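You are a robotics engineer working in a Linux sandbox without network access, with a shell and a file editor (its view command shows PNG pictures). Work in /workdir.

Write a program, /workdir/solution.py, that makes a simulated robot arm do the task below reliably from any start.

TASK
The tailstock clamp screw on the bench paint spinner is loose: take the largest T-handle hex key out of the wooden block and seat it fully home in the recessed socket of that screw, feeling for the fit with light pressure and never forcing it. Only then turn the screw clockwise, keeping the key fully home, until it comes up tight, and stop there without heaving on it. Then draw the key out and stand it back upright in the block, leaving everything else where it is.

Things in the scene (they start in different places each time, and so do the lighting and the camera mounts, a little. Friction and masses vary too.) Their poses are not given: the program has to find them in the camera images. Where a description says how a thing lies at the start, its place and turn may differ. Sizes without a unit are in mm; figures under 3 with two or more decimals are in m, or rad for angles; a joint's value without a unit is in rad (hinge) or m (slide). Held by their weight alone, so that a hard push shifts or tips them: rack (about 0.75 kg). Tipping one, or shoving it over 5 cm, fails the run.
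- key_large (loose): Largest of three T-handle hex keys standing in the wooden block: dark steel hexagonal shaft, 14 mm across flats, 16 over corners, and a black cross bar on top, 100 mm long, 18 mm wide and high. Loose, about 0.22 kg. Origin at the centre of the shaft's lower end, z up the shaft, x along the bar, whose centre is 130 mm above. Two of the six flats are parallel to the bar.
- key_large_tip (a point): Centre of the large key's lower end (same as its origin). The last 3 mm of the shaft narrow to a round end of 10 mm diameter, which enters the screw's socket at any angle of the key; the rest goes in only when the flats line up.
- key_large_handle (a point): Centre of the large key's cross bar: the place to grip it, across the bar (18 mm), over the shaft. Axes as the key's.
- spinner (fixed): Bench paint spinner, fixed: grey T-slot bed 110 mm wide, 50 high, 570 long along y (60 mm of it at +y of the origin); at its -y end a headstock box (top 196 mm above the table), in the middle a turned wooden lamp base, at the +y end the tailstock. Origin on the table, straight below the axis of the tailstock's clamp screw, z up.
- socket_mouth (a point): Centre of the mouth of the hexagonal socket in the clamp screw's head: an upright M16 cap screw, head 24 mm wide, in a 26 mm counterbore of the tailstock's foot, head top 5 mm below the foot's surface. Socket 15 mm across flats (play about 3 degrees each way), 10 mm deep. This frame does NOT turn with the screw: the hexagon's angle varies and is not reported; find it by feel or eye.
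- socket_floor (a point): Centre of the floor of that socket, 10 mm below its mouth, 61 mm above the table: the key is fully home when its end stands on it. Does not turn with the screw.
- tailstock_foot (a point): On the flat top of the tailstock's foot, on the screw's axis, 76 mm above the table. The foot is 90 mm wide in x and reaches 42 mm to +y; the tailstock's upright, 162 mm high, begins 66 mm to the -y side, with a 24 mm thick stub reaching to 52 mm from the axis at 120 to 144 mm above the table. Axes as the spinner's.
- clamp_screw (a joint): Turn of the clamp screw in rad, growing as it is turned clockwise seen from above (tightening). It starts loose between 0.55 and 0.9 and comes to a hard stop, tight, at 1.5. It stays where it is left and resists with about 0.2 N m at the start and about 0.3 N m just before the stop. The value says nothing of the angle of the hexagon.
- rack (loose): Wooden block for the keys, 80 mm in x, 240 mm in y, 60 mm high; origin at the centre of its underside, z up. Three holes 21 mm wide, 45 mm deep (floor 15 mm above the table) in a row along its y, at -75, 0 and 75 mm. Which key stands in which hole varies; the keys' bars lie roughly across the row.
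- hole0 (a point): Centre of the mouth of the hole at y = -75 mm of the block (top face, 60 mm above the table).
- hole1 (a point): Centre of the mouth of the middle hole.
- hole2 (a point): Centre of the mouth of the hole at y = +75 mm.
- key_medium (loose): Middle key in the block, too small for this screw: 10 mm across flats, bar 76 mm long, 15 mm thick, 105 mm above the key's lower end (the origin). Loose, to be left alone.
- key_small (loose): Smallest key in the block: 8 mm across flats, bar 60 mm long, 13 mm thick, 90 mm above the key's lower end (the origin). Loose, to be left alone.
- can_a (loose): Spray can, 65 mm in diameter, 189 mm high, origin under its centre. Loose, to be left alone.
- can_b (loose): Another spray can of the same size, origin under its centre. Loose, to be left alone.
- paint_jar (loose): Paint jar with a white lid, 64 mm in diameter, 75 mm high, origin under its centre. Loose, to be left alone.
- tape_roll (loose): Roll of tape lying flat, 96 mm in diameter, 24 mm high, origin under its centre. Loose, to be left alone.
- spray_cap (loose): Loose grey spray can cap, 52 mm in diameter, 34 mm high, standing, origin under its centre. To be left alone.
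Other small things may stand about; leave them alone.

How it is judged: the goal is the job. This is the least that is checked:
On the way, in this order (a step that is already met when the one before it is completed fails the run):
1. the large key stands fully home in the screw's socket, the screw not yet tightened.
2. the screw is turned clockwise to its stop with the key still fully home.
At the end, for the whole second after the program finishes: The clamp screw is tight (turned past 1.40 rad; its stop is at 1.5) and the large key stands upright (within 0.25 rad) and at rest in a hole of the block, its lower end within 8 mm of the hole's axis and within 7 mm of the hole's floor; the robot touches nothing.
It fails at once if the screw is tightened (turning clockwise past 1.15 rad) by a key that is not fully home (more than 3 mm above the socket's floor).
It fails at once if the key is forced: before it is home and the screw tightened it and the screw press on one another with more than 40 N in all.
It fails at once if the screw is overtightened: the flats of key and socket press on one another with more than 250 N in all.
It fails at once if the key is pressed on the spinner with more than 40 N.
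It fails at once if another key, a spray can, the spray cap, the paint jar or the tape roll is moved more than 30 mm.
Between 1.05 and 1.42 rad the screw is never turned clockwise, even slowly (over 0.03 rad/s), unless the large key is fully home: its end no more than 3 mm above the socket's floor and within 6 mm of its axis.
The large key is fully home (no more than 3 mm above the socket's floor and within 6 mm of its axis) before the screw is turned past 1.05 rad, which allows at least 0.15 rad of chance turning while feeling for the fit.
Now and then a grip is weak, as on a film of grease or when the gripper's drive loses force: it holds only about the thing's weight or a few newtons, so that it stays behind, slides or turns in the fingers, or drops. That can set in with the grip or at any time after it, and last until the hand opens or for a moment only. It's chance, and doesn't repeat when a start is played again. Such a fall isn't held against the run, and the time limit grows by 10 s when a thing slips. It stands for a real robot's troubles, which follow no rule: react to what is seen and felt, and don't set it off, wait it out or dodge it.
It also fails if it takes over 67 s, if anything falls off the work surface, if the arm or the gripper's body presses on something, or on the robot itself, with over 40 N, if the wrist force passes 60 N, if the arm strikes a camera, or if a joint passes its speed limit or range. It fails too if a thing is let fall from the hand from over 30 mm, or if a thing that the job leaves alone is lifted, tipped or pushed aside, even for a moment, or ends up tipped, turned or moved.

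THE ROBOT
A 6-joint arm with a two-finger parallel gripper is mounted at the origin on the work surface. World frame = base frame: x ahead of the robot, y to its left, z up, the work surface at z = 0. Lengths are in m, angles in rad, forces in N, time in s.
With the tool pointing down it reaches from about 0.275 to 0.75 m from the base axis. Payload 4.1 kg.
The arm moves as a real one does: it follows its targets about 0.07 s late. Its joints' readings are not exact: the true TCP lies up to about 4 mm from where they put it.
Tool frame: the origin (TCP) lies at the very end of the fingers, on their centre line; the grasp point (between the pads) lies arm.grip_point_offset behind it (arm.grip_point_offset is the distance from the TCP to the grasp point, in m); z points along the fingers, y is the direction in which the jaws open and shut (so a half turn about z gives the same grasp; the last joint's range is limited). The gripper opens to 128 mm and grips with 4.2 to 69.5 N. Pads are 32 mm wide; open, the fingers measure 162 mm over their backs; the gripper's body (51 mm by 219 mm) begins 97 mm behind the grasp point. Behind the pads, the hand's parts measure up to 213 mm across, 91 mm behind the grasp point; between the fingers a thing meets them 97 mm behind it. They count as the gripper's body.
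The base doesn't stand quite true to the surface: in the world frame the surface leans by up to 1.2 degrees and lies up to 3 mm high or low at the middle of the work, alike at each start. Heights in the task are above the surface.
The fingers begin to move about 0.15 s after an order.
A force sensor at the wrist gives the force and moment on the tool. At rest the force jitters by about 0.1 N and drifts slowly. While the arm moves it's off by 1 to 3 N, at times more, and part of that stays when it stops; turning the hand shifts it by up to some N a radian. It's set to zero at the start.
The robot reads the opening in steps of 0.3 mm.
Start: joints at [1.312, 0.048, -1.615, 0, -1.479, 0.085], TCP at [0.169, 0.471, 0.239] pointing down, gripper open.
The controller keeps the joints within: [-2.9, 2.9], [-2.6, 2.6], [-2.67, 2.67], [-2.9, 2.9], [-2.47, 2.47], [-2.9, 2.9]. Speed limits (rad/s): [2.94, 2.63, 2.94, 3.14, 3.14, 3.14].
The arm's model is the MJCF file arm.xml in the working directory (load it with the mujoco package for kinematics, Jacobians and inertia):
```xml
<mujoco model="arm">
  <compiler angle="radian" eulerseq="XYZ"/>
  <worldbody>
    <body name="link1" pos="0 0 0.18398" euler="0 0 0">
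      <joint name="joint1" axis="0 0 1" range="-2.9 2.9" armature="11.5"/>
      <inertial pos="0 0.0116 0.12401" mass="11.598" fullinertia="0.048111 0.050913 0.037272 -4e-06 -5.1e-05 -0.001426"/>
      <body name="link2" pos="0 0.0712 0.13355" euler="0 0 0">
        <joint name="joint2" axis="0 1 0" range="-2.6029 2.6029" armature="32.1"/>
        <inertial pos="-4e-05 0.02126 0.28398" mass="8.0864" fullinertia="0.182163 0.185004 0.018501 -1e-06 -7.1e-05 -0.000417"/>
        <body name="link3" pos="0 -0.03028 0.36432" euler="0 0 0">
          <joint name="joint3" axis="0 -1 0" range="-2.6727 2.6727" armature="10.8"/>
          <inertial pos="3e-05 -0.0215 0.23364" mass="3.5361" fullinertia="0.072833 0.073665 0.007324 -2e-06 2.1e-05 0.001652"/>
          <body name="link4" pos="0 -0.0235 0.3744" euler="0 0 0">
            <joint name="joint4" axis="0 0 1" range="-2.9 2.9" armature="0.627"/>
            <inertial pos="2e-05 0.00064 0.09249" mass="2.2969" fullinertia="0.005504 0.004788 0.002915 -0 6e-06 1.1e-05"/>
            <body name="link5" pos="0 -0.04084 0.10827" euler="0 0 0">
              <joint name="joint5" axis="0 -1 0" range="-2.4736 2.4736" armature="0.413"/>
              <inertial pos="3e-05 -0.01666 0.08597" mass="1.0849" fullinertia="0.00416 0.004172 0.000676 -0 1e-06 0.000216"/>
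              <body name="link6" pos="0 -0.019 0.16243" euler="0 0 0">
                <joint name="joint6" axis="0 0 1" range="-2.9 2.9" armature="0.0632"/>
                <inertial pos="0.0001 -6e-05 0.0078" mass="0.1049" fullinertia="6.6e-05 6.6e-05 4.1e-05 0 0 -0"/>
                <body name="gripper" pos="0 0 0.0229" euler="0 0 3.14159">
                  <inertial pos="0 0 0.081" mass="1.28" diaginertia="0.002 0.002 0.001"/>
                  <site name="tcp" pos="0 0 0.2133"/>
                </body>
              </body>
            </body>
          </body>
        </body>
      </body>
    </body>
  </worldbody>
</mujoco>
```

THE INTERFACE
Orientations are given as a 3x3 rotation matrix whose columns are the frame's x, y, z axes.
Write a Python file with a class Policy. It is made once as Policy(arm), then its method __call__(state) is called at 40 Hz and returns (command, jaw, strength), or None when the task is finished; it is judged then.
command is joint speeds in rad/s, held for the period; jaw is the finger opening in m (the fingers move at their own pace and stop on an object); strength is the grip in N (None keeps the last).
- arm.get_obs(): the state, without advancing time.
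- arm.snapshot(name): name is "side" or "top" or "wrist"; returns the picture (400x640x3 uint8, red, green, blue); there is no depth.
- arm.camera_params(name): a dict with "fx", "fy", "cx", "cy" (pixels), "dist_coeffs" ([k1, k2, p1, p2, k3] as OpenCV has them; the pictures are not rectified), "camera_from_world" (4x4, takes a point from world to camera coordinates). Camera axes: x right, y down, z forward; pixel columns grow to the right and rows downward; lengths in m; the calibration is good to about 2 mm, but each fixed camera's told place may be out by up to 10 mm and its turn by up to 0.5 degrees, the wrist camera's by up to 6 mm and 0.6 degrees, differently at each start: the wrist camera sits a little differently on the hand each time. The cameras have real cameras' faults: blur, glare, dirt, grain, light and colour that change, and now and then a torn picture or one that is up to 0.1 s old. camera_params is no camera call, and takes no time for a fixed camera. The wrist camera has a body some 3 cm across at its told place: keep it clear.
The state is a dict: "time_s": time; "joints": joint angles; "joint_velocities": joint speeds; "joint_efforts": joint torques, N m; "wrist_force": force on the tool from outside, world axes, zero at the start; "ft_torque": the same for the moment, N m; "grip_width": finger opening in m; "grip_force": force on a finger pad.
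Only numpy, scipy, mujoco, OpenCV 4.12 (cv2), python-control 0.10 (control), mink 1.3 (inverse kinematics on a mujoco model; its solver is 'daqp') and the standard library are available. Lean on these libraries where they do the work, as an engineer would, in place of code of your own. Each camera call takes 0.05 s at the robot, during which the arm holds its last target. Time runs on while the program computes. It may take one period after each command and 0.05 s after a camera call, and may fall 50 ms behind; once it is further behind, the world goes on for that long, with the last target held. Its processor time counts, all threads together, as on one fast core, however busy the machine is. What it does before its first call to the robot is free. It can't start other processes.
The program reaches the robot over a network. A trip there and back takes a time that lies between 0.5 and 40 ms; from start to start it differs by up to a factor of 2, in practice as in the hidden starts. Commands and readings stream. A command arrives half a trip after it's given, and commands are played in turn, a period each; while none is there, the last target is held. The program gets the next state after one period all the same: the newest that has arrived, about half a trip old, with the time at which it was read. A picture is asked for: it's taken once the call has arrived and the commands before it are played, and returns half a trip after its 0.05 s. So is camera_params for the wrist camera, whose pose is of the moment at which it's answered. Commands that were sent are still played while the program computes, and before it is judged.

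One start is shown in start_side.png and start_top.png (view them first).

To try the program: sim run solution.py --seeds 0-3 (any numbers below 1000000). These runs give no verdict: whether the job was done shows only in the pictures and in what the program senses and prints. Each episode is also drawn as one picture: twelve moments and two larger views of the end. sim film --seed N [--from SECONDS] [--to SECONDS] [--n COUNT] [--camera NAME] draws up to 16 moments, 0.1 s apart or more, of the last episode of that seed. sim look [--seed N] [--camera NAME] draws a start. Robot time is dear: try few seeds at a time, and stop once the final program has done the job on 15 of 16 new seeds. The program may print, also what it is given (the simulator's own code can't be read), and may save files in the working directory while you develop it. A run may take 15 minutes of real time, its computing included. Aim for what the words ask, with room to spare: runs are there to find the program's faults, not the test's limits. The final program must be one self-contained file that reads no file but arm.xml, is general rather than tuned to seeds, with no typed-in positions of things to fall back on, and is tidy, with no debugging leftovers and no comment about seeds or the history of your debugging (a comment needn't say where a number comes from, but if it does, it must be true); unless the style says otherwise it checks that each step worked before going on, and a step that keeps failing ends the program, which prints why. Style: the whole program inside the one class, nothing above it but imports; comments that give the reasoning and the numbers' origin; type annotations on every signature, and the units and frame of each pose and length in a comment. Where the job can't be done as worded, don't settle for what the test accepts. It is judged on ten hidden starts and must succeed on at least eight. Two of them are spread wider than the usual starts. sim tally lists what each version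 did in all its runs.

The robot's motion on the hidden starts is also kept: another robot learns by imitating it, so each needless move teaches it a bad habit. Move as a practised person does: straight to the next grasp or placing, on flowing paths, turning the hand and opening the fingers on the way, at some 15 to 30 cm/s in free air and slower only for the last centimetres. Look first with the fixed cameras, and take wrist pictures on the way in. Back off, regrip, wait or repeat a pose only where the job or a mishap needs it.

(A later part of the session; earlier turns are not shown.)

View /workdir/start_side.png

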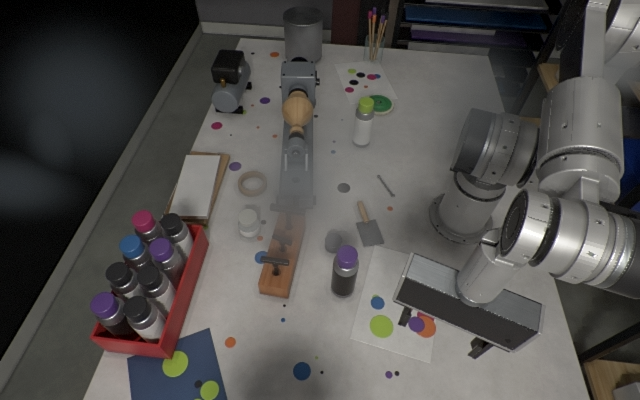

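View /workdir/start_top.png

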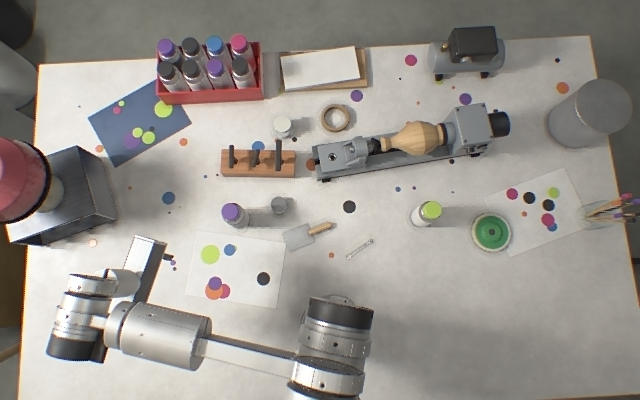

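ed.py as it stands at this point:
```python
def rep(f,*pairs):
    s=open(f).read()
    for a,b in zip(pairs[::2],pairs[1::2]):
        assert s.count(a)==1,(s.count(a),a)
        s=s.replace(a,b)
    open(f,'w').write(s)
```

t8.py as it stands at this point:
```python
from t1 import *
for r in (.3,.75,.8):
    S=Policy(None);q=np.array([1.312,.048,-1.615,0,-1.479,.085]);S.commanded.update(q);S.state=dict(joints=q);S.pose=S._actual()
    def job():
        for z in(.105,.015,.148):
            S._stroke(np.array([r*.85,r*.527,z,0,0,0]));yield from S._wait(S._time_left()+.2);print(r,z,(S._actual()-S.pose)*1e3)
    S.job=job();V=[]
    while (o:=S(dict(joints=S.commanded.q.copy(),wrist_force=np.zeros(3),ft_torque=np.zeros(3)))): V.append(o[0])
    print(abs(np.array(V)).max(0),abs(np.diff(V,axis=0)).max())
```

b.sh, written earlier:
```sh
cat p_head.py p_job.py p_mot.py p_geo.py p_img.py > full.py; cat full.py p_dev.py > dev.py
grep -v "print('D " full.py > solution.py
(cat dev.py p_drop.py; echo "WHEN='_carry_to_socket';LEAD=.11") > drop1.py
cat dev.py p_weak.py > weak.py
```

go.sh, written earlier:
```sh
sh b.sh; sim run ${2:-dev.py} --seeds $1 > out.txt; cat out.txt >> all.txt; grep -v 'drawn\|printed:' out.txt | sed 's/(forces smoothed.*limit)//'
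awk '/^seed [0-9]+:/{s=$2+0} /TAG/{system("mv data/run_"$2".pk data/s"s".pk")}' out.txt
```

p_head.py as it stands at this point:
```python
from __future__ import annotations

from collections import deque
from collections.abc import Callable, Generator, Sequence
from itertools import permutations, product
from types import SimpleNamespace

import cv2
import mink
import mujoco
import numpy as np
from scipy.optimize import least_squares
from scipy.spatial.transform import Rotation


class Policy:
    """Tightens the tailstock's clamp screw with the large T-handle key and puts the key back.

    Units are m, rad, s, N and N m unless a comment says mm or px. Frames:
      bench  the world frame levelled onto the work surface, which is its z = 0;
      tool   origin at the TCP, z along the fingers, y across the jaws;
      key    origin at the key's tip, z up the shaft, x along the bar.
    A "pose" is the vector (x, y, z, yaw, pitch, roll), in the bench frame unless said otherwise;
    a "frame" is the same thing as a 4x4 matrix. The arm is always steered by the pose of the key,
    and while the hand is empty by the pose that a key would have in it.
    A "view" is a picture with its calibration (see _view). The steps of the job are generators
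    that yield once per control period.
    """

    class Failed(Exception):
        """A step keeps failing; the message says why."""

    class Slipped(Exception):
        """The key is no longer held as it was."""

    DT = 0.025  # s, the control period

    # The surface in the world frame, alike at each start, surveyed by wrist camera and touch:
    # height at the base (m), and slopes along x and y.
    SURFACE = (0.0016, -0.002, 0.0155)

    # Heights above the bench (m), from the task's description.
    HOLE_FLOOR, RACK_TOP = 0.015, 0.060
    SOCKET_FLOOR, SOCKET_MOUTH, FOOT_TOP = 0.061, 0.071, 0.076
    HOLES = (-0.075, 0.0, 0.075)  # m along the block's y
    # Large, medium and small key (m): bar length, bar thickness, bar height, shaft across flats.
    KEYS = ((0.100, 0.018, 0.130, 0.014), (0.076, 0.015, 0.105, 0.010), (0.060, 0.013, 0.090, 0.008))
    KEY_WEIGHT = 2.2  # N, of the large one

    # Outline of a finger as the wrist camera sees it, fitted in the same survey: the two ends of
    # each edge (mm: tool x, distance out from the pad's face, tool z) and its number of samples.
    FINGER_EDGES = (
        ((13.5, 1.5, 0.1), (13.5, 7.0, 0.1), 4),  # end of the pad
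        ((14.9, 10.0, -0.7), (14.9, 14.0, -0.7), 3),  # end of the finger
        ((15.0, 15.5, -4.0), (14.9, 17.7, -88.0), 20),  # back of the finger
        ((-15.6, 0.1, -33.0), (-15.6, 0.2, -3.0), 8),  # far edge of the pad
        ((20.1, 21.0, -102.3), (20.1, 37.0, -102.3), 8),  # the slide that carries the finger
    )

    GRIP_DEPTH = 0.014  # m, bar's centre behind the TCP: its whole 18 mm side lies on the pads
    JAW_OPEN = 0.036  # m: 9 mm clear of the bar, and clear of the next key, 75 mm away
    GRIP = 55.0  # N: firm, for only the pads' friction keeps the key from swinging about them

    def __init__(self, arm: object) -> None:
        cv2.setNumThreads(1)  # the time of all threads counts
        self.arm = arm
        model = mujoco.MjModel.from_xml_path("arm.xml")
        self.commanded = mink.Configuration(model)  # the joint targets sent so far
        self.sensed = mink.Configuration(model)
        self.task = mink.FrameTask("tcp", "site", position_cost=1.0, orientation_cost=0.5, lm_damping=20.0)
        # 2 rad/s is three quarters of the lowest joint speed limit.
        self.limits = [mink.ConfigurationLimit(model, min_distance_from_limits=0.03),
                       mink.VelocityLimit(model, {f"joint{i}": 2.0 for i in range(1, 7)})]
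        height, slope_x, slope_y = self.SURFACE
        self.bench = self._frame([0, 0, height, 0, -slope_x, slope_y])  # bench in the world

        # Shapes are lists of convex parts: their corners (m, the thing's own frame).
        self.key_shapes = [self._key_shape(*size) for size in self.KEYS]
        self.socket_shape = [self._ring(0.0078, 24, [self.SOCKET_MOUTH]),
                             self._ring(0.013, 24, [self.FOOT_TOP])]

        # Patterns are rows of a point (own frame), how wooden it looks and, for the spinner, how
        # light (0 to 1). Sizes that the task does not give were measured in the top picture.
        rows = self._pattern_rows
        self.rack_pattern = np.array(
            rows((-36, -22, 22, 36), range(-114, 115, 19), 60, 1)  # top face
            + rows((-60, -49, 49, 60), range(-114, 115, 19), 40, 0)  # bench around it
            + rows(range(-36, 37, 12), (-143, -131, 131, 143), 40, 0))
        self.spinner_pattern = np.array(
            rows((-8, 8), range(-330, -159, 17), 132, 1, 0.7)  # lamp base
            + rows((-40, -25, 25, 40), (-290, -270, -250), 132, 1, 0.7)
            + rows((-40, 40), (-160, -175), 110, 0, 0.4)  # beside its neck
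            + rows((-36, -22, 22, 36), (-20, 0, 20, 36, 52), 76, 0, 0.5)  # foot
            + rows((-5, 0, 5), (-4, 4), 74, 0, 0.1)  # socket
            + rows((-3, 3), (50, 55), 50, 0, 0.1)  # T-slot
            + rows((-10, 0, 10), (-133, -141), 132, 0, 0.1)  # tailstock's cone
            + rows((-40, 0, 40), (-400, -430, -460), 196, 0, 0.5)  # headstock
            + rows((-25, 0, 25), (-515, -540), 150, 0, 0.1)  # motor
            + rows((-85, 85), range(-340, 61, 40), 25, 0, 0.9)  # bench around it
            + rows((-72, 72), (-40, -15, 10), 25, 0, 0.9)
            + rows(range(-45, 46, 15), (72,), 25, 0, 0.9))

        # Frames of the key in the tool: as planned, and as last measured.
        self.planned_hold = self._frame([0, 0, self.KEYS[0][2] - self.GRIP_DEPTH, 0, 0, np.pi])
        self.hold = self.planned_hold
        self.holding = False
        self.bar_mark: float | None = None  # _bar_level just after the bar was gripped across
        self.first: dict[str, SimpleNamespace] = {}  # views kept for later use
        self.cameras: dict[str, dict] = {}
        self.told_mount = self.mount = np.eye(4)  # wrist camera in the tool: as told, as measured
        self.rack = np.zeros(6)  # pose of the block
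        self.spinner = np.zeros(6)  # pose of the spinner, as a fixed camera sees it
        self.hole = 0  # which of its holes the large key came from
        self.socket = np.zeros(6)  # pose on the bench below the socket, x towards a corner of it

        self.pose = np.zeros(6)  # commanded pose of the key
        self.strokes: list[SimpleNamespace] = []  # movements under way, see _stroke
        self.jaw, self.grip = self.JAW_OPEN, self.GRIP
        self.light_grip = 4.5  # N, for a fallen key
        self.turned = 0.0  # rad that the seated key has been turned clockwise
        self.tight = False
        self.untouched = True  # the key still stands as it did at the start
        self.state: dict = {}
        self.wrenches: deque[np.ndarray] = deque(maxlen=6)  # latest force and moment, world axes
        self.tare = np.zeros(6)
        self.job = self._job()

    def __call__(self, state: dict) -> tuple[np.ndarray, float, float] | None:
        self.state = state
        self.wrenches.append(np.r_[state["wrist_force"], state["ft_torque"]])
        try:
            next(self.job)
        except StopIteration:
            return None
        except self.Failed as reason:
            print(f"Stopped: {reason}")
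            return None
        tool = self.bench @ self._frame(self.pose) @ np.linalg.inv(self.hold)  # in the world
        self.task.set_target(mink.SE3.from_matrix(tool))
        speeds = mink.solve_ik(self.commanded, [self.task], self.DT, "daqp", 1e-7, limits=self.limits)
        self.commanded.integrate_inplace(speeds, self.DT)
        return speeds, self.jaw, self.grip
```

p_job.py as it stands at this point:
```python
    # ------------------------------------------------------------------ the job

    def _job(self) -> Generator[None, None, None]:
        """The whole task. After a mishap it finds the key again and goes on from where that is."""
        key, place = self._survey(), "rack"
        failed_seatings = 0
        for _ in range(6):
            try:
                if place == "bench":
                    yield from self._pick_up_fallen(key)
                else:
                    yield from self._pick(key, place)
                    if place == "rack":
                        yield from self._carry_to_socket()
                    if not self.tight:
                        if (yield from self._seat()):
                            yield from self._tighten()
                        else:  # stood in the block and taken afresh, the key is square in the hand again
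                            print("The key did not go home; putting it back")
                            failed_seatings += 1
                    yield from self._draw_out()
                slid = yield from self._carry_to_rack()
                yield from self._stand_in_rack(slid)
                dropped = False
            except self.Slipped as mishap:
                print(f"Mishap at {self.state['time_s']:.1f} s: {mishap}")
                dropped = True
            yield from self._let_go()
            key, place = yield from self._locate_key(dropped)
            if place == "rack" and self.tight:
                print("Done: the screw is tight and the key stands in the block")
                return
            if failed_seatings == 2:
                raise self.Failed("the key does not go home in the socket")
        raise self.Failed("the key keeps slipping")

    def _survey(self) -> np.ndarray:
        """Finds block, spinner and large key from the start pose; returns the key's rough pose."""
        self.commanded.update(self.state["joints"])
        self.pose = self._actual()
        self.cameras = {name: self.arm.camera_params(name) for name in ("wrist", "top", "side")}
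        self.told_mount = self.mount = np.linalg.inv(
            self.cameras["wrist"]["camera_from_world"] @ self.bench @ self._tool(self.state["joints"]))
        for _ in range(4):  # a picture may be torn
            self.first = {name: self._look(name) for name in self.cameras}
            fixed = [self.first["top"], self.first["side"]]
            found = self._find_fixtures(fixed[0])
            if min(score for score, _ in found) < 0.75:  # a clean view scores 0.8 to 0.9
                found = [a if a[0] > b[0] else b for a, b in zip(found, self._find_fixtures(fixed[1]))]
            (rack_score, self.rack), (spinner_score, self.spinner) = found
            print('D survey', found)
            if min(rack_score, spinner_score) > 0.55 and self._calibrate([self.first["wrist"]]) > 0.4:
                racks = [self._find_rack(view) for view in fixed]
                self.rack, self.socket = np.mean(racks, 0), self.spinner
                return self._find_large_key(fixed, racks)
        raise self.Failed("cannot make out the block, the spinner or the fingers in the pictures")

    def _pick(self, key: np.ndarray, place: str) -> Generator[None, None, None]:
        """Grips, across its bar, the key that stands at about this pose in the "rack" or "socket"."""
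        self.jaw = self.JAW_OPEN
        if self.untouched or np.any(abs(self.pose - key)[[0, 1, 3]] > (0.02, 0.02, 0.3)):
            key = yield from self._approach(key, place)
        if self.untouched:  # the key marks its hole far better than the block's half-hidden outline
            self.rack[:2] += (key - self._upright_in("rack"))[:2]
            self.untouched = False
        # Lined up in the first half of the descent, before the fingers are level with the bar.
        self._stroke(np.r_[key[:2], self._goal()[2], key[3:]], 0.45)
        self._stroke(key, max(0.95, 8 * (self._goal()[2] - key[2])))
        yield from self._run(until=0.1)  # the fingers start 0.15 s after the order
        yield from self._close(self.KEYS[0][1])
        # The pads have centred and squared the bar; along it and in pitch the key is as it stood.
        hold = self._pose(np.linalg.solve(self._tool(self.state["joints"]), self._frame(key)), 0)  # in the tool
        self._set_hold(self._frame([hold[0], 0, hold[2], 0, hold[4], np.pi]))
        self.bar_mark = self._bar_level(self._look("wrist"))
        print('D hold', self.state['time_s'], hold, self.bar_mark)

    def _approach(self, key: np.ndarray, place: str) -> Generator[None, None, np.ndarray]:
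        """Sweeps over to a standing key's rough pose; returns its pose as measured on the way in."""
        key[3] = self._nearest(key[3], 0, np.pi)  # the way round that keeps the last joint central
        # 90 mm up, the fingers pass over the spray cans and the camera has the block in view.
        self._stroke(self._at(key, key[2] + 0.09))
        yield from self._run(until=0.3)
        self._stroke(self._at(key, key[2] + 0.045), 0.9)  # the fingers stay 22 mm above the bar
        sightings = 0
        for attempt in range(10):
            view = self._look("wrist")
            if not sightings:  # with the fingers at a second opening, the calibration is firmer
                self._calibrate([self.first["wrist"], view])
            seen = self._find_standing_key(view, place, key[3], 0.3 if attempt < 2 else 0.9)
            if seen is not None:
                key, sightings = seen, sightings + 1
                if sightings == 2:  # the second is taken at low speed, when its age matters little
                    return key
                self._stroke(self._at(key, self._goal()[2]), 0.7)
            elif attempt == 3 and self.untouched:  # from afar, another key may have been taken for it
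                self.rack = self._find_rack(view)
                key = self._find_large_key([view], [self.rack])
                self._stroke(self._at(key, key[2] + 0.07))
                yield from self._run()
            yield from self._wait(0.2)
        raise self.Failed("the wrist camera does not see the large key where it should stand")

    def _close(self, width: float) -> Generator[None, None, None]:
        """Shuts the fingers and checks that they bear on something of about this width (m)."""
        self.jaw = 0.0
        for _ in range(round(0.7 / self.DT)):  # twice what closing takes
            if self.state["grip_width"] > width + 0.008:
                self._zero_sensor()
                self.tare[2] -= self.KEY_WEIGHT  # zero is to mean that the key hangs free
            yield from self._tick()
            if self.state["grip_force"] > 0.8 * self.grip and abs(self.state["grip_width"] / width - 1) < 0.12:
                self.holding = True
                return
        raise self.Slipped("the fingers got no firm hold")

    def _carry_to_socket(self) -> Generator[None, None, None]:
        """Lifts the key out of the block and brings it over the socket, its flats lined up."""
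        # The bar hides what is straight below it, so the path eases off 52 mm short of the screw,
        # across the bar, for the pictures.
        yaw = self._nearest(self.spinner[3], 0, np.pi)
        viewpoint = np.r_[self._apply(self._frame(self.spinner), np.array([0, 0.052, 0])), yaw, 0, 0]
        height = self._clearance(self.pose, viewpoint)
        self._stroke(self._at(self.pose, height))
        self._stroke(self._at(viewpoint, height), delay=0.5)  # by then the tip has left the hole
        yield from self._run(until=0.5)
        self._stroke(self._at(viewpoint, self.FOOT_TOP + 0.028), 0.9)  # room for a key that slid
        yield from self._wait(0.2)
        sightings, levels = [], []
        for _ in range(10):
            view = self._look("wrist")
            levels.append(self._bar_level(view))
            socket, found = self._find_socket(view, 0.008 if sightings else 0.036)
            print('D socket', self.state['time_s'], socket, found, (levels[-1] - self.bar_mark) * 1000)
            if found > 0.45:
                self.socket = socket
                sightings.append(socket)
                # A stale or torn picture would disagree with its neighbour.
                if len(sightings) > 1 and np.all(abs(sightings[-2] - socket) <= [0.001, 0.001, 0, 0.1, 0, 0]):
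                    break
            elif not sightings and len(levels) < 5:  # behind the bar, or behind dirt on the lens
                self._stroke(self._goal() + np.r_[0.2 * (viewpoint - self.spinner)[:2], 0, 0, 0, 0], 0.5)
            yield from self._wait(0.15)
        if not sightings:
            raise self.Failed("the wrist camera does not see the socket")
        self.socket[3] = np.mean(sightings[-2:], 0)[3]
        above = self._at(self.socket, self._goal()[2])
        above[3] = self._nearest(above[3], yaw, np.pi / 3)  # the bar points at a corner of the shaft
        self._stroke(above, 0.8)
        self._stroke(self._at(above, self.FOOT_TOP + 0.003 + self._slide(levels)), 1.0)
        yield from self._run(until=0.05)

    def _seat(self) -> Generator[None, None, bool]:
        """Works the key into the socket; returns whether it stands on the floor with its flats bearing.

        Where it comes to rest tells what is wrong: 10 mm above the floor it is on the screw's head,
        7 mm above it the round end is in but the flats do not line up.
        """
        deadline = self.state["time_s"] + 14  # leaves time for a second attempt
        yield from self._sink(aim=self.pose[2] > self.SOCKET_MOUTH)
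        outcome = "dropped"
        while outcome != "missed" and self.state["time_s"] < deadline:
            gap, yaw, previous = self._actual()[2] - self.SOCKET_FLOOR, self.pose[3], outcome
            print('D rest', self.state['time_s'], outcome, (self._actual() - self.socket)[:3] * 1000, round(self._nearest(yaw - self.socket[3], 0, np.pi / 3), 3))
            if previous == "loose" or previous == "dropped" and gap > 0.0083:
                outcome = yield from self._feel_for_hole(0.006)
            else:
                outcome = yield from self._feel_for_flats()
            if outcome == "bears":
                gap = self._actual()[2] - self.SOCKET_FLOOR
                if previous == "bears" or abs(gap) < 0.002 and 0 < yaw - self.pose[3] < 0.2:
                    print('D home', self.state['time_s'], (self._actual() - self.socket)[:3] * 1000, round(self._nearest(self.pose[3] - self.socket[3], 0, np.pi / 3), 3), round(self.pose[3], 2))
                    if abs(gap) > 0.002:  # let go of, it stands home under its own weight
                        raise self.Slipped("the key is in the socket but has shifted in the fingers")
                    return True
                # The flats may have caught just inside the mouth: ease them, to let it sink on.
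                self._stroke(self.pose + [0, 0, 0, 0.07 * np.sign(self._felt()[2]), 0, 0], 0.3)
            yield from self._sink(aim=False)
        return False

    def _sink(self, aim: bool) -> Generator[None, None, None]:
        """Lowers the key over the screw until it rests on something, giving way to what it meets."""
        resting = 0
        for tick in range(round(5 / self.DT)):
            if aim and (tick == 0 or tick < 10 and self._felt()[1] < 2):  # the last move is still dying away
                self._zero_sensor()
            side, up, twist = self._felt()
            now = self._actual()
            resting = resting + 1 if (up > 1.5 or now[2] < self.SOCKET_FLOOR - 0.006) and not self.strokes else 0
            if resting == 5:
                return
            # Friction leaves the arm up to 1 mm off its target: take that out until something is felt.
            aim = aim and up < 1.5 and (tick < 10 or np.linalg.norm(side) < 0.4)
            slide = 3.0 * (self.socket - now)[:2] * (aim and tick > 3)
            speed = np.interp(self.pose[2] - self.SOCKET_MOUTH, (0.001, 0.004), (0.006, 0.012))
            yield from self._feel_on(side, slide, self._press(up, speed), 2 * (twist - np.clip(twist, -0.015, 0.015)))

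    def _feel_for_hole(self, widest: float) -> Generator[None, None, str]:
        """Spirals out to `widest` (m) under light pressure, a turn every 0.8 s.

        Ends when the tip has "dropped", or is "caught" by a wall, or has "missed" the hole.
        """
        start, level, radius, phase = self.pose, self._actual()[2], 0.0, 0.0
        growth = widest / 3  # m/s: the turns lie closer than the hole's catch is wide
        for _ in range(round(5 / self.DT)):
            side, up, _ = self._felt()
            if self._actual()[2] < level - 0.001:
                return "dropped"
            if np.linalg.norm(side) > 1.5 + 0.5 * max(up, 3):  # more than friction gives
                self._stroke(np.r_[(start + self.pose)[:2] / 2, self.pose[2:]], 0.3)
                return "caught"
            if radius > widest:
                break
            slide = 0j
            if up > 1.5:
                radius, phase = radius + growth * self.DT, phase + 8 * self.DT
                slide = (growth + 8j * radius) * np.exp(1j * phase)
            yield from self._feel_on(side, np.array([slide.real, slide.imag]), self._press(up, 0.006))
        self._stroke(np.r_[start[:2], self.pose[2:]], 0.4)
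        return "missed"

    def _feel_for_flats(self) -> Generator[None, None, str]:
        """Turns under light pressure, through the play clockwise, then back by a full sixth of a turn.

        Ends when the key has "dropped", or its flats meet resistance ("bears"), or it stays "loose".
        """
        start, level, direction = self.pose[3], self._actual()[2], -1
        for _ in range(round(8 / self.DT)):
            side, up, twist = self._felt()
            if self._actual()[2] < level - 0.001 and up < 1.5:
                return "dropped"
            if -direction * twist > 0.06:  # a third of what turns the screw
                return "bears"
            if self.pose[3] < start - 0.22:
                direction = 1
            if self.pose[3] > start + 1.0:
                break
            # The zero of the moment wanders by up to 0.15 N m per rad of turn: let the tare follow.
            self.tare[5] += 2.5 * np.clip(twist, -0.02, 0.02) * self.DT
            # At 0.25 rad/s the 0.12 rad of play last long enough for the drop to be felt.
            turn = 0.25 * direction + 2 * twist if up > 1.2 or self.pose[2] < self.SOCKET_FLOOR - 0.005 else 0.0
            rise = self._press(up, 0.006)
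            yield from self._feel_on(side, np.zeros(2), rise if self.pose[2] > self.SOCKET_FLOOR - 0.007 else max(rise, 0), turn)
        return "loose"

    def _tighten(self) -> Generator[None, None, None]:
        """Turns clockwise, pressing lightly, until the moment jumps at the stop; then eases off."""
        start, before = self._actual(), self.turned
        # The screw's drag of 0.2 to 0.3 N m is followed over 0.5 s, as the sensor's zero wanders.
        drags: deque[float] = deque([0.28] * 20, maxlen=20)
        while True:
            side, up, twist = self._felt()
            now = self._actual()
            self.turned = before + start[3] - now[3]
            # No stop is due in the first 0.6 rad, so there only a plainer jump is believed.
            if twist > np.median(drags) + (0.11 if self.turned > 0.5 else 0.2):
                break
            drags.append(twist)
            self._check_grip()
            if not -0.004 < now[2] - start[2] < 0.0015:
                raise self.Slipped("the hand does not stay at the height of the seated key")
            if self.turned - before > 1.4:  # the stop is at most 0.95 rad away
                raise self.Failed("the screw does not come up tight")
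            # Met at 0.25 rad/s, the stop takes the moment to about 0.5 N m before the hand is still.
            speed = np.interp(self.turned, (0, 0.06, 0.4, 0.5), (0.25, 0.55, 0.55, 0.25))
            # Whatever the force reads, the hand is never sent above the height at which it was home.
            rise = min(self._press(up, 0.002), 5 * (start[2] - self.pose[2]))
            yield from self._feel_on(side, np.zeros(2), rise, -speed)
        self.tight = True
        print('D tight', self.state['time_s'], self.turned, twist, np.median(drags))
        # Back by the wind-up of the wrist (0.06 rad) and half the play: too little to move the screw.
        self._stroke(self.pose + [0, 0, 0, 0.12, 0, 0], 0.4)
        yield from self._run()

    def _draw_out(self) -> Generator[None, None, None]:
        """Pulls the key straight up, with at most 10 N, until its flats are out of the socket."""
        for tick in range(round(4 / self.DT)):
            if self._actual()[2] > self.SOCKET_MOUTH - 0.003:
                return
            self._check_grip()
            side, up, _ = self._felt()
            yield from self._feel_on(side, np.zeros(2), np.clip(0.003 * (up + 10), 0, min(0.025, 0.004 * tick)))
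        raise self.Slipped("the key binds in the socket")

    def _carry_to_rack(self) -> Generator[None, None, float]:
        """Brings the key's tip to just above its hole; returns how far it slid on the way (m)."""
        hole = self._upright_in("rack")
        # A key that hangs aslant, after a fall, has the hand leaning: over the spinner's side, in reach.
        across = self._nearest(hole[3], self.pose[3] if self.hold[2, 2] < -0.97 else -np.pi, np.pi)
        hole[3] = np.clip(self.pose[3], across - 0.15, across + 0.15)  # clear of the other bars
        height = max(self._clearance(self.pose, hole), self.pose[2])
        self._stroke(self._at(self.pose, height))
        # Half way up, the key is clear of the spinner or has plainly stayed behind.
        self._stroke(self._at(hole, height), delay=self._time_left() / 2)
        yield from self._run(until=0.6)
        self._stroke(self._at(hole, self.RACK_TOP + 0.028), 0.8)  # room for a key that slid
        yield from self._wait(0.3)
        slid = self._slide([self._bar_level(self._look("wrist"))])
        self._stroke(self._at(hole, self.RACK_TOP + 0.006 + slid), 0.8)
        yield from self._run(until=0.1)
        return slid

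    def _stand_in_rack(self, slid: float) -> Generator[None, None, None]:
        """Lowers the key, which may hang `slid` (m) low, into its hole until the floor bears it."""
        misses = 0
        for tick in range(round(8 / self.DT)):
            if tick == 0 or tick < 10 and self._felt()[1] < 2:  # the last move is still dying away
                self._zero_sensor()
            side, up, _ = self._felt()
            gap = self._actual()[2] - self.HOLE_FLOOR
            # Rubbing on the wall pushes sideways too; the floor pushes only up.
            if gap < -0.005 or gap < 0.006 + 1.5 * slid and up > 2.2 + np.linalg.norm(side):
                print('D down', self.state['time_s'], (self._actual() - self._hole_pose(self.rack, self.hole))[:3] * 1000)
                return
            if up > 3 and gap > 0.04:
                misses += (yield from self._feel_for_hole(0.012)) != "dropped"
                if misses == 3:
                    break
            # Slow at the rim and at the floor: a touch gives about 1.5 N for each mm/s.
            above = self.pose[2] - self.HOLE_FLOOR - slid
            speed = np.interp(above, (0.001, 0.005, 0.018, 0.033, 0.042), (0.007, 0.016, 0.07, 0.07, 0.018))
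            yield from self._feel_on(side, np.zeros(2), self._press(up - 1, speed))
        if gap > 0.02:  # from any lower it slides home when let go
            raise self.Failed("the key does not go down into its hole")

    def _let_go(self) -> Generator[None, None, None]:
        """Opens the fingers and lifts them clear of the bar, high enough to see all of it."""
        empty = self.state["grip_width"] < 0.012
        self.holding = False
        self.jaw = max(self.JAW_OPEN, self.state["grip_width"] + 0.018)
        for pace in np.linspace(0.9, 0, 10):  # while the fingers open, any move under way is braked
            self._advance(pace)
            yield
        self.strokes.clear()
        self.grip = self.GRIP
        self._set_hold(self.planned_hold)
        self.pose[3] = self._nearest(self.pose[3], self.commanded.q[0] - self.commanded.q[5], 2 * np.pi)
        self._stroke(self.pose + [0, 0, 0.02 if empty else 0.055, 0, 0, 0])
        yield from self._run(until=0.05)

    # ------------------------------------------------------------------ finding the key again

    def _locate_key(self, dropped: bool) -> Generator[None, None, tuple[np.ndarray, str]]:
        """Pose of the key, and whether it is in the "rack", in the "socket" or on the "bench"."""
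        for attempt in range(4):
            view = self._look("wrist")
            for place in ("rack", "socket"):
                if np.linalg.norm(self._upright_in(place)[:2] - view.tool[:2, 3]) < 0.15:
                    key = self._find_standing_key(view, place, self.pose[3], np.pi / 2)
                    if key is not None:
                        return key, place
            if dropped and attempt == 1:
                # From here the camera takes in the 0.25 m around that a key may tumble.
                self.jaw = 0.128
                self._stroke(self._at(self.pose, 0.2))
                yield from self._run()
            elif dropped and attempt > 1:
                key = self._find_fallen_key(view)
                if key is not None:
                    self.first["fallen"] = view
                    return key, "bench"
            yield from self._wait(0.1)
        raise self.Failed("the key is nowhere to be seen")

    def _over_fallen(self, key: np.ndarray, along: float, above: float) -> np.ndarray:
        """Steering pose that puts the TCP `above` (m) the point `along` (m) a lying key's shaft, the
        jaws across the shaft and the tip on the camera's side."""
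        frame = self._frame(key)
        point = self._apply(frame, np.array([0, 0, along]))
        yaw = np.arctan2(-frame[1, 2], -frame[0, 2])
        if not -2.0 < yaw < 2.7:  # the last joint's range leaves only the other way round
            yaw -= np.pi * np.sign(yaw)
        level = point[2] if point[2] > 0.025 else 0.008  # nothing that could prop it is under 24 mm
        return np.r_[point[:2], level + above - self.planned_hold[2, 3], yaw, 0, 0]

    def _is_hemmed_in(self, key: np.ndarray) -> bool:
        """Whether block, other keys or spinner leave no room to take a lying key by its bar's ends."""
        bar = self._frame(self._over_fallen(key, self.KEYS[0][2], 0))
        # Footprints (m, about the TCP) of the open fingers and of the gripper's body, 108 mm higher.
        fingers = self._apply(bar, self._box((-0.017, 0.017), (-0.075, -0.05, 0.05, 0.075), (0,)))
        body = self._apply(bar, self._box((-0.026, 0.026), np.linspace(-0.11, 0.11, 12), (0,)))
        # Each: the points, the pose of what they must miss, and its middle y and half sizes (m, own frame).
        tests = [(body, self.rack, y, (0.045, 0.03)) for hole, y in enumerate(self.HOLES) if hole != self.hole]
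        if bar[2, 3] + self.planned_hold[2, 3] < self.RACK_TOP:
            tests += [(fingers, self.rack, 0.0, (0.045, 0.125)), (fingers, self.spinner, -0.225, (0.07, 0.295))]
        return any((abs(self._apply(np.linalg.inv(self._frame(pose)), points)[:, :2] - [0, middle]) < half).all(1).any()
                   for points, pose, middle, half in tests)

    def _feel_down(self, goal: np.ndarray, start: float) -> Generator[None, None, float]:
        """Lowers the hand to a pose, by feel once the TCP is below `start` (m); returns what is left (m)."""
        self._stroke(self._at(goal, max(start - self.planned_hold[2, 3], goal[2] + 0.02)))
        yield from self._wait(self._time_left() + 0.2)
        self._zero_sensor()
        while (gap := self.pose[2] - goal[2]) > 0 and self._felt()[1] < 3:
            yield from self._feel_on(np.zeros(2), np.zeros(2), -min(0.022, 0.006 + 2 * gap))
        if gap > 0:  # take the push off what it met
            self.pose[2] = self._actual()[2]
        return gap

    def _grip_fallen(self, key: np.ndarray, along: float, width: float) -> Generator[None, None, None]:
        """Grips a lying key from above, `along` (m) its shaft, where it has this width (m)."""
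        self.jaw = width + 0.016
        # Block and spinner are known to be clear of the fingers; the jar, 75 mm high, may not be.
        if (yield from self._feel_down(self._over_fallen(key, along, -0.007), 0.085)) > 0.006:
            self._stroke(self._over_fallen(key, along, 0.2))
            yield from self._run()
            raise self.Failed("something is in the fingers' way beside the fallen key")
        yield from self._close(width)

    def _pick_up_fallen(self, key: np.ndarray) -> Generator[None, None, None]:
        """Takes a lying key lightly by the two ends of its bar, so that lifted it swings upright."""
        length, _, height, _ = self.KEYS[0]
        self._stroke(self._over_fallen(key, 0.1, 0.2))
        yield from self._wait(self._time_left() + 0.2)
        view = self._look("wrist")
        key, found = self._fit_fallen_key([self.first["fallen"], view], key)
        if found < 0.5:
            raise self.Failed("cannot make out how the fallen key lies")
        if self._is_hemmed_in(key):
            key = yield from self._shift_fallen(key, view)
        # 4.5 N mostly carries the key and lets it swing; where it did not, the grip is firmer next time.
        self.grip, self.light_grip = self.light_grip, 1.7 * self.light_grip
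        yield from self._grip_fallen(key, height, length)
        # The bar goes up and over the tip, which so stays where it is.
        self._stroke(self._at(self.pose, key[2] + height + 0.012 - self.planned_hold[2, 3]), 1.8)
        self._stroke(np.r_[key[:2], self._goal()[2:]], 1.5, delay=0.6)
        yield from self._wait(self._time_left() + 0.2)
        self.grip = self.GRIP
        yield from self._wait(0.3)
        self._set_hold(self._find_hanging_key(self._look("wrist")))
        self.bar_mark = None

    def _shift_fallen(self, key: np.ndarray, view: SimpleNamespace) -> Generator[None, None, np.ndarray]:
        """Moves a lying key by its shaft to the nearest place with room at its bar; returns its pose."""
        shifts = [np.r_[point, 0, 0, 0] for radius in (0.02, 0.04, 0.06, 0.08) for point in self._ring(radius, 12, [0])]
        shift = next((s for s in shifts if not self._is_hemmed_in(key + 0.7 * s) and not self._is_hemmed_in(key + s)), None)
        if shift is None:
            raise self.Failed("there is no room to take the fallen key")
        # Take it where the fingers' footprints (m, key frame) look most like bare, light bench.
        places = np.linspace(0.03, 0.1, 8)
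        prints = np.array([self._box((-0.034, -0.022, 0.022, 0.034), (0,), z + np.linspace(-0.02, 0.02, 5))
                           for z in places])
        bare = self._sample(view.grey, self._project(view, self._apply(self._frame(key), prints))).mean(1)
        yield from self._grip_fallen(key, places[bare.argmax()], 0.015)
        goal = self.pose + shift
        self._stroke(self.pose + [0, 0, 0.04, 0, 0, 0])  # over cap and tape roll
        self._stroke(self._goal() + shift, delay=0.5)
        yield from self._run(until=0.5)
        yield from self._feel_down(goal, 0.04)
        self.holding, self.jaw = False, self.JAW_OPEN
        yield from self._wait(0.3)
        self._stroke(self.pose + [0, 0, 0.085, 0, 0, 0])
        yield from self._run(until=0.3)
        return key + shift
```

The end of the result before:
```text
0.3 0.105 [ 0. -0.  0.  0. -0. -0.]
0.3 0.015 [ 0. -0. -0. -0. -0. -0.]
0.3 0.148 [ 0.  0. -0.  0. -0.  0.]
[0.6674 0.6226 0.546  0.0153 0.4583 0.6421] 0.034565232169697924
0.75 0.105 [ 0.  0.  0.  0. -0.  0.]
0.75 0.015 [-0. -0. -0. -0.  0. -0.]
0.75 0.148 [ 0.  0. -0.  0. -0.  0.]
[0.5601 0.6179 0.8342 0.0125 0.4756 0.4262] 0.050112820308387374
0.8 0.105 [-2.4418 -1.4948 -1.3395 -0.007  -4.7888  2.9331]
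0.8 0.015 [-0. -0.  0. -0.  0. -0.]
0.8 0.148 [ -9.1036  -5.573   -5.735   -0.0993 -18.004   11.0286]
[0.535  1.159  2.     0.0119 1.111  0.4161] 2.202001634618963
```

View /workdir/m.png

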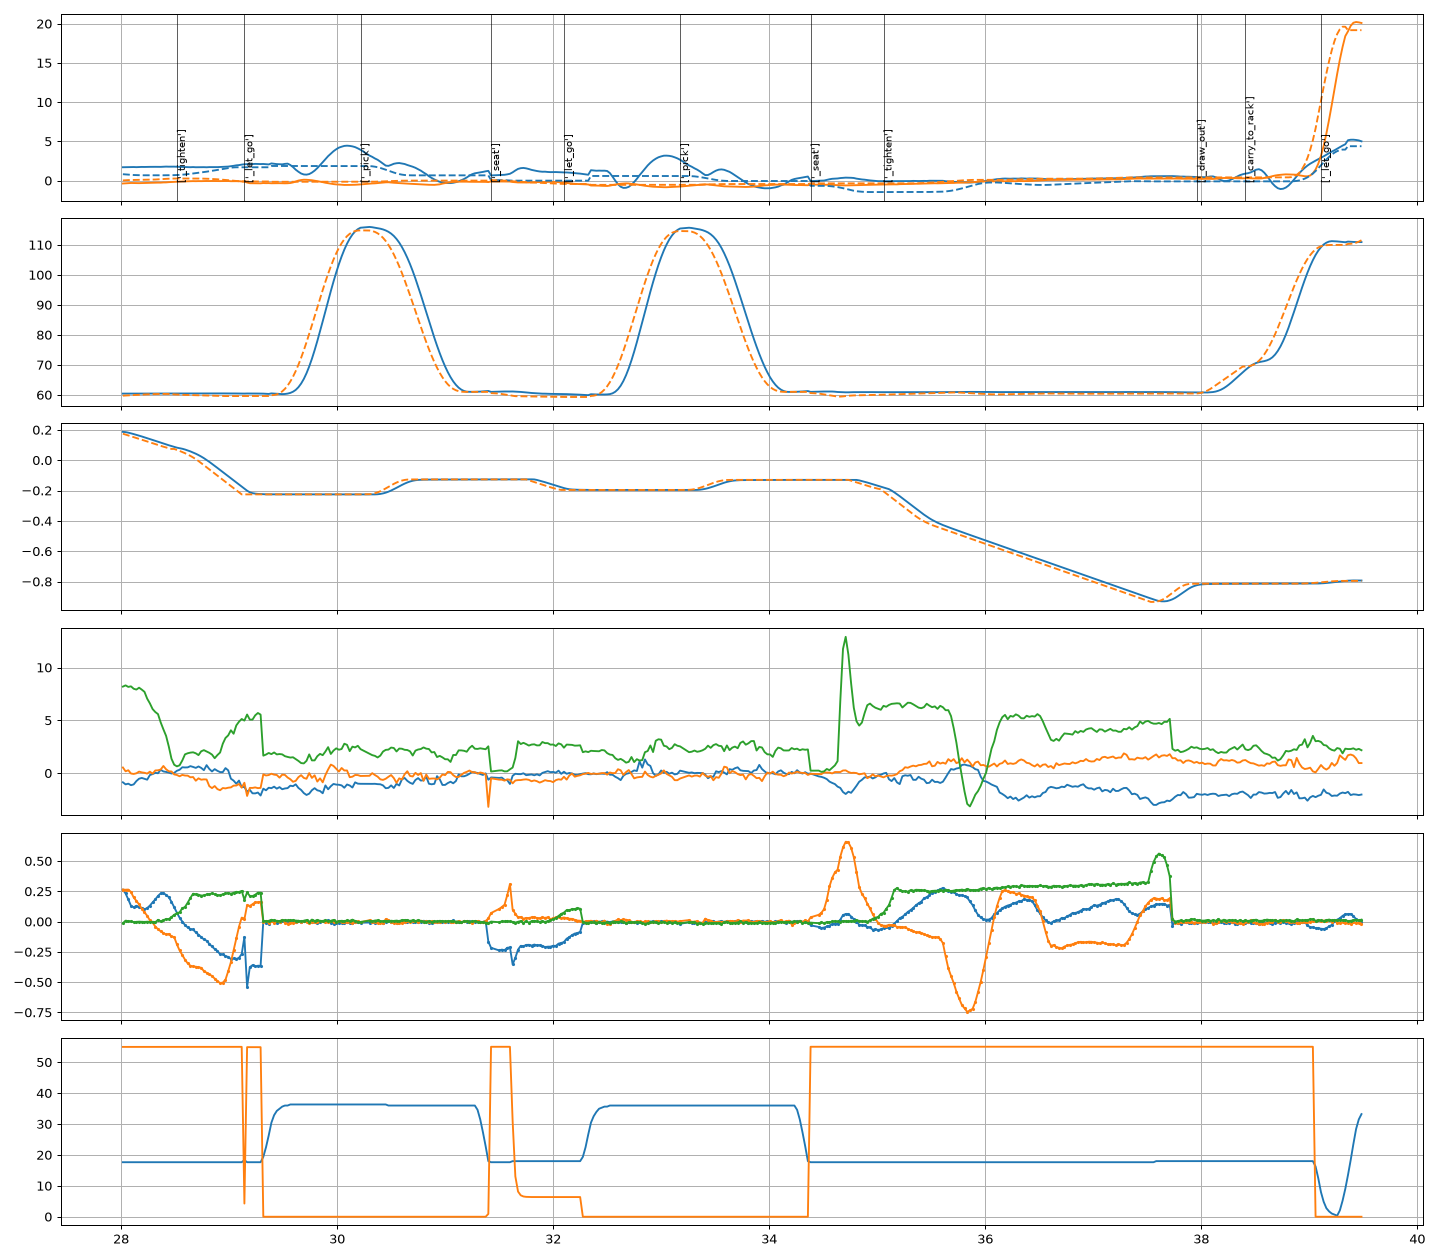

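```bash
cd /workdir; python - <<'E'
from ed import rep
rep('p_head.py',", lm_damping=20.0","","        # 2 rad/s is","        model.jnt_range[2, 1] = -0.2  # rad: keeps the elbow bent, for straight it is singular\n        # 2 rad/s is","model, min_distance","model, gain=0.15, min_distance")
rep('p_job.py',"""self.SOCKET_MOUTH - 0.003:
                return""","""self.SOCKET_MOUTH - 0.004:
                # The second half of a stroke carries this speed on into the next move.
                self._stroke(self.pose + [0, 0, 0.0067, 0, 0, 0], 0.5, delay=-0.25)
                return""",
"        print('D tight', self.state['time_s'], self.turned, twist, np.median(drags))\n",'        print(f"Tight after {self.turned:.2f} rad: the moment rose from {np.median(drags):.2f} to {twist:.2f} N m")\n',
"                    return True\n",'                    print(f"Home: the key rests {1000 * gap:+.1f} mm from where the floor should be")\n                    return True\n')
E
sh b.sh; python t8.py | tail -4;  sh go.sh 9-16 | grep -v 'survey\|TAG\|D hold'
```

```text
0.8 0.105 [-4.7655 -2.9418 -2.6256 -0.0266 -9.4965  5.6014]
0.8 0.015 [-0. -0.  0. -0.  0. -0.]
0.8 0.148 [-11.344   -7.0048  -7.179   -0.1533 -22.8096  13.4436]
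[0.5351 0.7822 1.2555 0.012  0.6181 0.4162] 0.5683953147129029
seed 9: ran (22.15 s, 0.21 s of it while the program computed)
  peaks : {'wrist_N': 7.83, 'joint_speed': 0.36}
    D key 2.5 rack 0.9444444444444444 [ 0.5468  0.2428  0.0167 -0.4091  0.      0.    ] [ -5.4892 -10.4582   1.6636]
    D key 2.75 rack 0.9305555555555556 [ 0.5461  0.2431  0.0153 -0.4068  0.      0.    ] [ -6.1617 -10.193    0.3056]
    D socket 6.1083 [ 0.4688 -0.1058  0.      0.201   0.      0.    ] 0.8308823529411765 0.013543426547953617
    D socket 6.3083 [ 0.4688 -0.1054  0.      0.215   0.      0.    ] 0.9236641221374046 -0.6568325520886322
    D slid -0.3
    D rest 8.5417 dropped [-0.0114 -0.2688 70.0459] 0.0
    D rest 10.3167 dropped [-0.7454 -0.1409 60.692 ] 0.0
    D home 10.9417 [-1.1204  0.2916 60.7597] -0.138 0.07
    Home: the key rests -0.2 mm from where the floor should be
    Tight after 1.00 rad: the moment rose from 0.33 to 0.45 N m
    D slid 1.1
    D down 19.7167 [ 0.8131  0.3453 -0.0692]
    D key 20.7917 rack 0.9322033898305084 [ 0.5464  0.2436  0.0151 -0.4539  0.      0.    ] [0.3174 0.5362 0.0692]
    Done: the screw is tight and the key stands in the block
seed 10: ran (24.82 s, 0.25 s of it while the program computed)
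  peaks : {'wrist_N': 3.29, 'joint_speed': 0.37}
    D key 2.3917 rack 0.9583333333333334 [ 0.5766  0.36    0.0168 -0.1736  0.      0.    ] [  2.1949 -11.4082   1.8045]
    D key 2.65 rack 0.9722222222222222 [ 0.5767  0.3601  0.0155 -0.1743  0.      0.    ] [  2.2801 -11.3826   0.4691]
    D socket 6.7667 [ 0.6334 -0.1872  0.      0.4019  0.      0.    ] 0.7638888888888888 1.9832387063123624
    D socket 6.9833 [ 0.6334 -0.1876  0.      0.4564  0.      0.    ] 0.8888888888888888 2.970833688231069
    D slid 2.5
    D rest 9.1167 dropped [ 0.1188  0.0305 70.9572] 0.0
    D rest 9.5917 dropped [-1.1316  0.1449 69.6616] 0.0
    D rest 12.0917 dropped [-0.161  -1.5366 59.7469] 0.0
    D home 12.7667 [-0.3682 -1.3617 59.4291] -0.155 0.27
    Home: the key rests -1.6 mm from where the floor should be
    Tight after 0.86 rad: the moment rose from 0.26 to 0.37 N m
    D slid 4.3
    D down 22.3333 [0.6939 0.3781 1.4408]
    D key 23.4083 rack 0.9850746268656716 [ 0.5766  0.3606  0.0148 -0.11    0.      0.    ] [-0.0819  0.4971 -0.246 ]
    Done: the screw is tight and the key stands in the block
seed 11: ran (24.59 s, 0.24 s of it while the program computed)
  peaks : {'wrist_N': 8.9, 'joint_speed': 0.28}
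    D key 1.8583 rack 0.9722222222222222 [0.4129 0.3475 0.0173 0.1993 0.     0.    ] [ 3.9167 -3.5116  2.3042]
    D key 2.125 rack 0.9861111111111112 [0.4145 0.3469 0.0161 0.1955 0.     0.    ] [ 5.5272 -4.197   1.1088]
    D socket 6.2 [ 0.4315 -0.1741  0.     -0.072   0.      0.    ] 0.8472222222222222 1.1436170997482282
    D socket 6.4083 [ 0.431  -0.1718  0.     -0.072   0.      0.    ] 0.0 -0.7836006443564716
    D socket 6.625 [ 0.4309 -0.1721  0.     -0.072   0.      0.    ] 0.0 0.41825307562507774
    D socket 6.8333 [ 0.4314 -0.1718  0.     -0.072   0.      0.    ] 0.0 0.42436357971755573
    D socket 7.0417 [ 0.4331 -0.1721  0.     -0.072   0.      0.    ] 0.0 0.7608937671350615
    D socket 7.25 [ 0.4314 -0.1714  0.     -0.072   0.      0.    ] 0.0 0.7843982596045049
    D socket 7.4583 [ 0.4314 -0.1713  0.     -0.072   0.      0.    ] 0.0 0.7542684025433144
    D socket 7.6667 [ 0.4314 -0.1714  0.     -0.072   0.      0.    ] 0.0 0.5963497525040949
    D socket 7.875 [ 0.4312 -0.1714  0.     -0.072   0.      0.    ] 0.0 0.6296321377084243
    D socket 8.0833 [ 0.4313 -0.1713  0.     -0.072   0.      0.    ] 0.0 0.8806430124899817
    D slid 0.7
    D rest 10.3917 dropped [ 0.0257 -0.2592 70.5502] 0.0
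    D rest 13.2417 caught [ 0.5215  1.6768 60.873 ] 0.0
    D home 13.9167 [ 0.3213  1.8872 60.9475] -0.158 -0.23
    Home: the key rests -0.1 mm from where the floor should be
    Tight after 0.68 rad: the moment rose from 0.30 to 0.44 N m
    D slid 1.4
    D down 22.1583 [ 0.6967  0.5535 -0.041 ]
    D key 23.2333 rack 0.9444444444444444 [ 0.4138  0.3479  0.0148 -0.0513  0.      0.    ] [-0.7226  1.0706 -0.2404]
    Done: the screw is tight and the key stands in the block
seed 12: ran (20.93 s, 0.22 s of it while the program computed)
  peaks : {'wrist_N': 7.56, 'joint_speed': 0.26}
    D key 2.4583 rack 0.9722222222222222 [ 0.5279  0.2384  0.0178 -0.2586  0.      0.    ] [-1.102  -2.8475  2.7637]
    D key 2.7083 rack 0.9722222222222222 [ 0.5275  0.2386  0.0169 -0.2555  0.      0.    ] [-1.4833 -2.6478  1.9328]
    D socket 6.2417 [ 0.5939 -0.166   0.     -0.1405  0.      0.    ] 0.9097222222222222 -1.9286117984191171
    D socket 6.45 [ 0.594  -0.1665  0.     -0.1243  0.      0.    ] 0.9305555555555556 -2.5759458441396803
    D slid -2.3
    D rest 10.2 dropped [ 0.0384  0.214  61.1003] 0.0
    D home 10.725 [ 0.0846  0.3173 61.1539] -0.116 -0.25
    Home: the key rests +0.2 mm from where the floor should be
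    Tight after 0.70 rad: the moment rose from 0.33 to 0.46 N m
    D slid -2.0
    D down 18.5083 [ 0.8977  0.2381 -0.0438]
    D key 19.5833 rack 1.0 [ 0.5285  0.2385  0.0151 -0.3925  0.      0.    ] [ 0.9814 -0.1001  0.137 ]
    Done: the screw is tight and the key stands in the block
seed 13: ran (25.79 s, 0.21 s of it while the program computed)
  peaks : {'wrist_N': 8.49, 'joint_speed': 0.27}
    D key 2.6917 rack 1.0 [ 0.5152  0.1312  0.0173 -0.2441  0.      0.    ] [-9.7702 -7.8745  2.348 ]
    D key 2.95 rack 0.9861111111111112 [ 0.5147  0.1311  0.0154 -0.2449  0.      0.    ] [-10.2906  -8.016    0.4057]
    D socket 6.025 [ 0.5743 -0.1642  0.      0.2259  0.      0.    ] 0.7430555555555556 7.716555768009816
    D socket 6.2333 [ 0.5728 -0.1622  0.      0.1996  0.      0.    ] 0.8102189781021898 6.963290706063245
    D socket 6.4333 [ 0.573  -0.161   0.      0.1996  0.      0.    ] 0.0 4.065114134664427
    D socket 6.6333 [ 0.5728 -0.1611  0.      0.1996  0.      0.    ] 0.0 4.0368840274647715
    D socket 6.8417 [ 0.5731 -0.161   0.      0.1996  0.      0.    ] 0.0 4.110560756188082
    D socket 7.0417 [ 0.5729 -0.1609  0.      0.1996  0.      0.    ] 0.0 4.381789791009579
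    D socket 7.2417 [ 0.573  -0.1609  0.      0.1996  0.      0.    ] 0.0 4.041179434806071
    D socket 7.45 [ 0.5729 -0.1609  0.      0.1996  0.      0.    ] 0.0 4.130892979575727
    D socket 7.65 [ 0.573  -0.1609  0.      0.1996  0.      0.    ] 0.0 4.641519805027491
    D socket 7.85 [ 0.5729 -0.1609  0.      0.1996  0.      0.    ] 0.0 4.140692542046102
    D slid 4.1
    D rest 9.8583 dropped [ 0.4023 -0.168  75.3431] -0.0
    D rest 11.8333 dropped [ 0.3788  0.941  66.1946] -0.0
    D rest 12.7083 bears [ 0.1577  1.3493 66.2381] -0.019
    D home 13.0583 [ 0.3341  1.4257 66.2433] -0.105 0.11
    Mishap at 13.1 s: the key is in the socket but has shifted in the fingers
    D key 14.1333 socket 1.0 [ 0.5721 -0.1609  0.0619  0.1762  0.      0.    ] [-0.6667  1.3108  0.8684]
    D rest 15.7083 dropped [-0.2799  0.9337 60.9123] -0.035
    D home 16.0083 [-0.5871  1.1331 60.9191] -0.097 0.12
    Home: the key rests -0.1 mm from where the floor should be
    Tight after 0.69 rad: the moment rose from 0.23 to 0.36 N m
    D slid 1.6
    D down 23.3667 [ 0.8801  0.1929 -0.256 ]
    D key 24.4417 rack 0.9444444444444444 [ 0.516   0.1318  0.0157 -0.3881  0.      0.    ] [1.3535 0.754  0.7375]
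    Done: the screw is tight and the key stands in the block
seed 14: ran (21.32 s, 0.21 s of it while the program computed)
  peaks : {'wrist_N': 9.66, 'joint_speed': 0.28}
    D key 2.6 rack 0.9722222222222222 [ 0.4603  0.1154  0.0169 -0.0795  0.      0.    ] [-3.5188  0.983   1.8964]
    D key 2.8583 rack 0.9861111111111112 [ 0.4599  0.1151  0.0151 -0.0761  0.      0.    ] [-3.8932  0.6497  0.1237]
    D socket 6.2 [ 0.6024 -0.2158  0.     -0.15    0.      0.    ] 0.9236111111111112 0.7702001259545692
    D socket 6.4167 [ 0.6026 -0.2162  0.     -0.1625  0.      0.    ] 0.9444444444444444 -0.8042366084224761
    D slid -0.0
    D rest 10.15 dropped [ 0.21    0.1443 61.333 ] -0.0
    D home 10.7 [ 0.0671  0.2776 61.3889] -0.124 -0.28
    Home: the key rests +0.4 mm from where the floor should be
    Tight after 0.84 rad: the moment rose from 0.30 to 0.43 N m
    D slid 0.6
    D down 18.8917 [ 0.9617  0.1347 -0.0889]
    D key 19.9667 rack 0.9583333333333334 [ 0.4605  0.115   0.0159 -0.0458  0.      0.    ] [ 0.5784 -0.1037  0.8715]
    Done: the screw is tight and the key stands in the block
seed 15: ran (20.81 s, 0.19 s of it while the program computed)
  peaks : {'wrist_N': 6.96, 'joint_speed': 0.38}
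    D key 2.5583 rack 0.9861111111111112 [ 0.5799  0.2552  0.0174 -0.0383  0.      0.    ] [ 3.1518 -7.5234  2.3808]
    D key 2.8083 rack 1.0 [ 0.5795  0.2554  0.0165 -0.036   0.      0.    ] [ 2.7584 -7.3553  1.4979]
    D socket 5.7667 [0.501  0.0037 0.     0.3764 0.     0.    ] 0.7291666666666666 2.101284111309846
    D socket 5.975 [0.5007 0.0035 0.     0.4089 0.     0.    ] 0.8611111111111112 0.2908862230978583
    D slid 1.2
    D rest 9.8 dropped [ 0.4473  0.1061 60.6257] 0.0
    D home 10.425 [ 0.0857 -0.2397 60.3194] -0.143 0.25
    Home: the key rests -0.7 mm from where the floor should be
    Tight after 0.85 rad: the moment rose from 0.24 to 0.40 N m
    D slid 0.3
    D down 18.3833 [ 0.7485  0.3274 -0.4481]
    D key 19.4583 rack 1.0 [ 0.5801  0.2562  0.0147 -0.1258  0.      0.    ] [ 0.602  0.77  -0.27 ]
    Done: the screw is tight and the key stands in the block
seed 16: ran (22.62 s, 0.21 s of it while the program computed)
  peaks : {'wrist_N': 8.38, 'joint_speed': 0.28}
    D key 2.475 rack 0.9861111111111112 [ 0.5094  0.2083  0.0177 -0.1157  0.      0.    ] [-0.1019  1.0819  2.714 ]
    D key 2.725 rack 1.0 [ 0.5093  0.2084  0.0176 -0.1109  0.      0.    ] [-0.1733  1.1838  2.6401]
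    D socket 6.4083 [ 0.4264 -0.2094  0.     -0.3681  0.      0.    ] 0.9583333333333334 -4.689700144900919
    D socket 6.6167 [ 0.4265 -0.2102  0.     -0.3703  0.      0.    ] 0.9513888888888888 -4.847687937217661
    D slid -4.8
    D rest 10.4167 dropped [ 0.1088  0.2643 60.8071] 0.0
    D home 11.0667 [ 0.1752  0.7089 60.8634] -0.12 -0.49
    Home: the key rests -0.1 mm from where the floor should be
    Tight after 0.99 rad: the moment rose from 0.30 to 0.47 N m
    D slid -3.5
    D down 20.2 [ 0.8305  0.3325 -0.0647]
    D key 21.275 rack 1.0 [ 0.5096  0.2087  0.0162 -0.3668  0.      0.    ] [0.266  0.3636 1.2088]
    Done: the screw is tight and the key stands in the block
8 run
```

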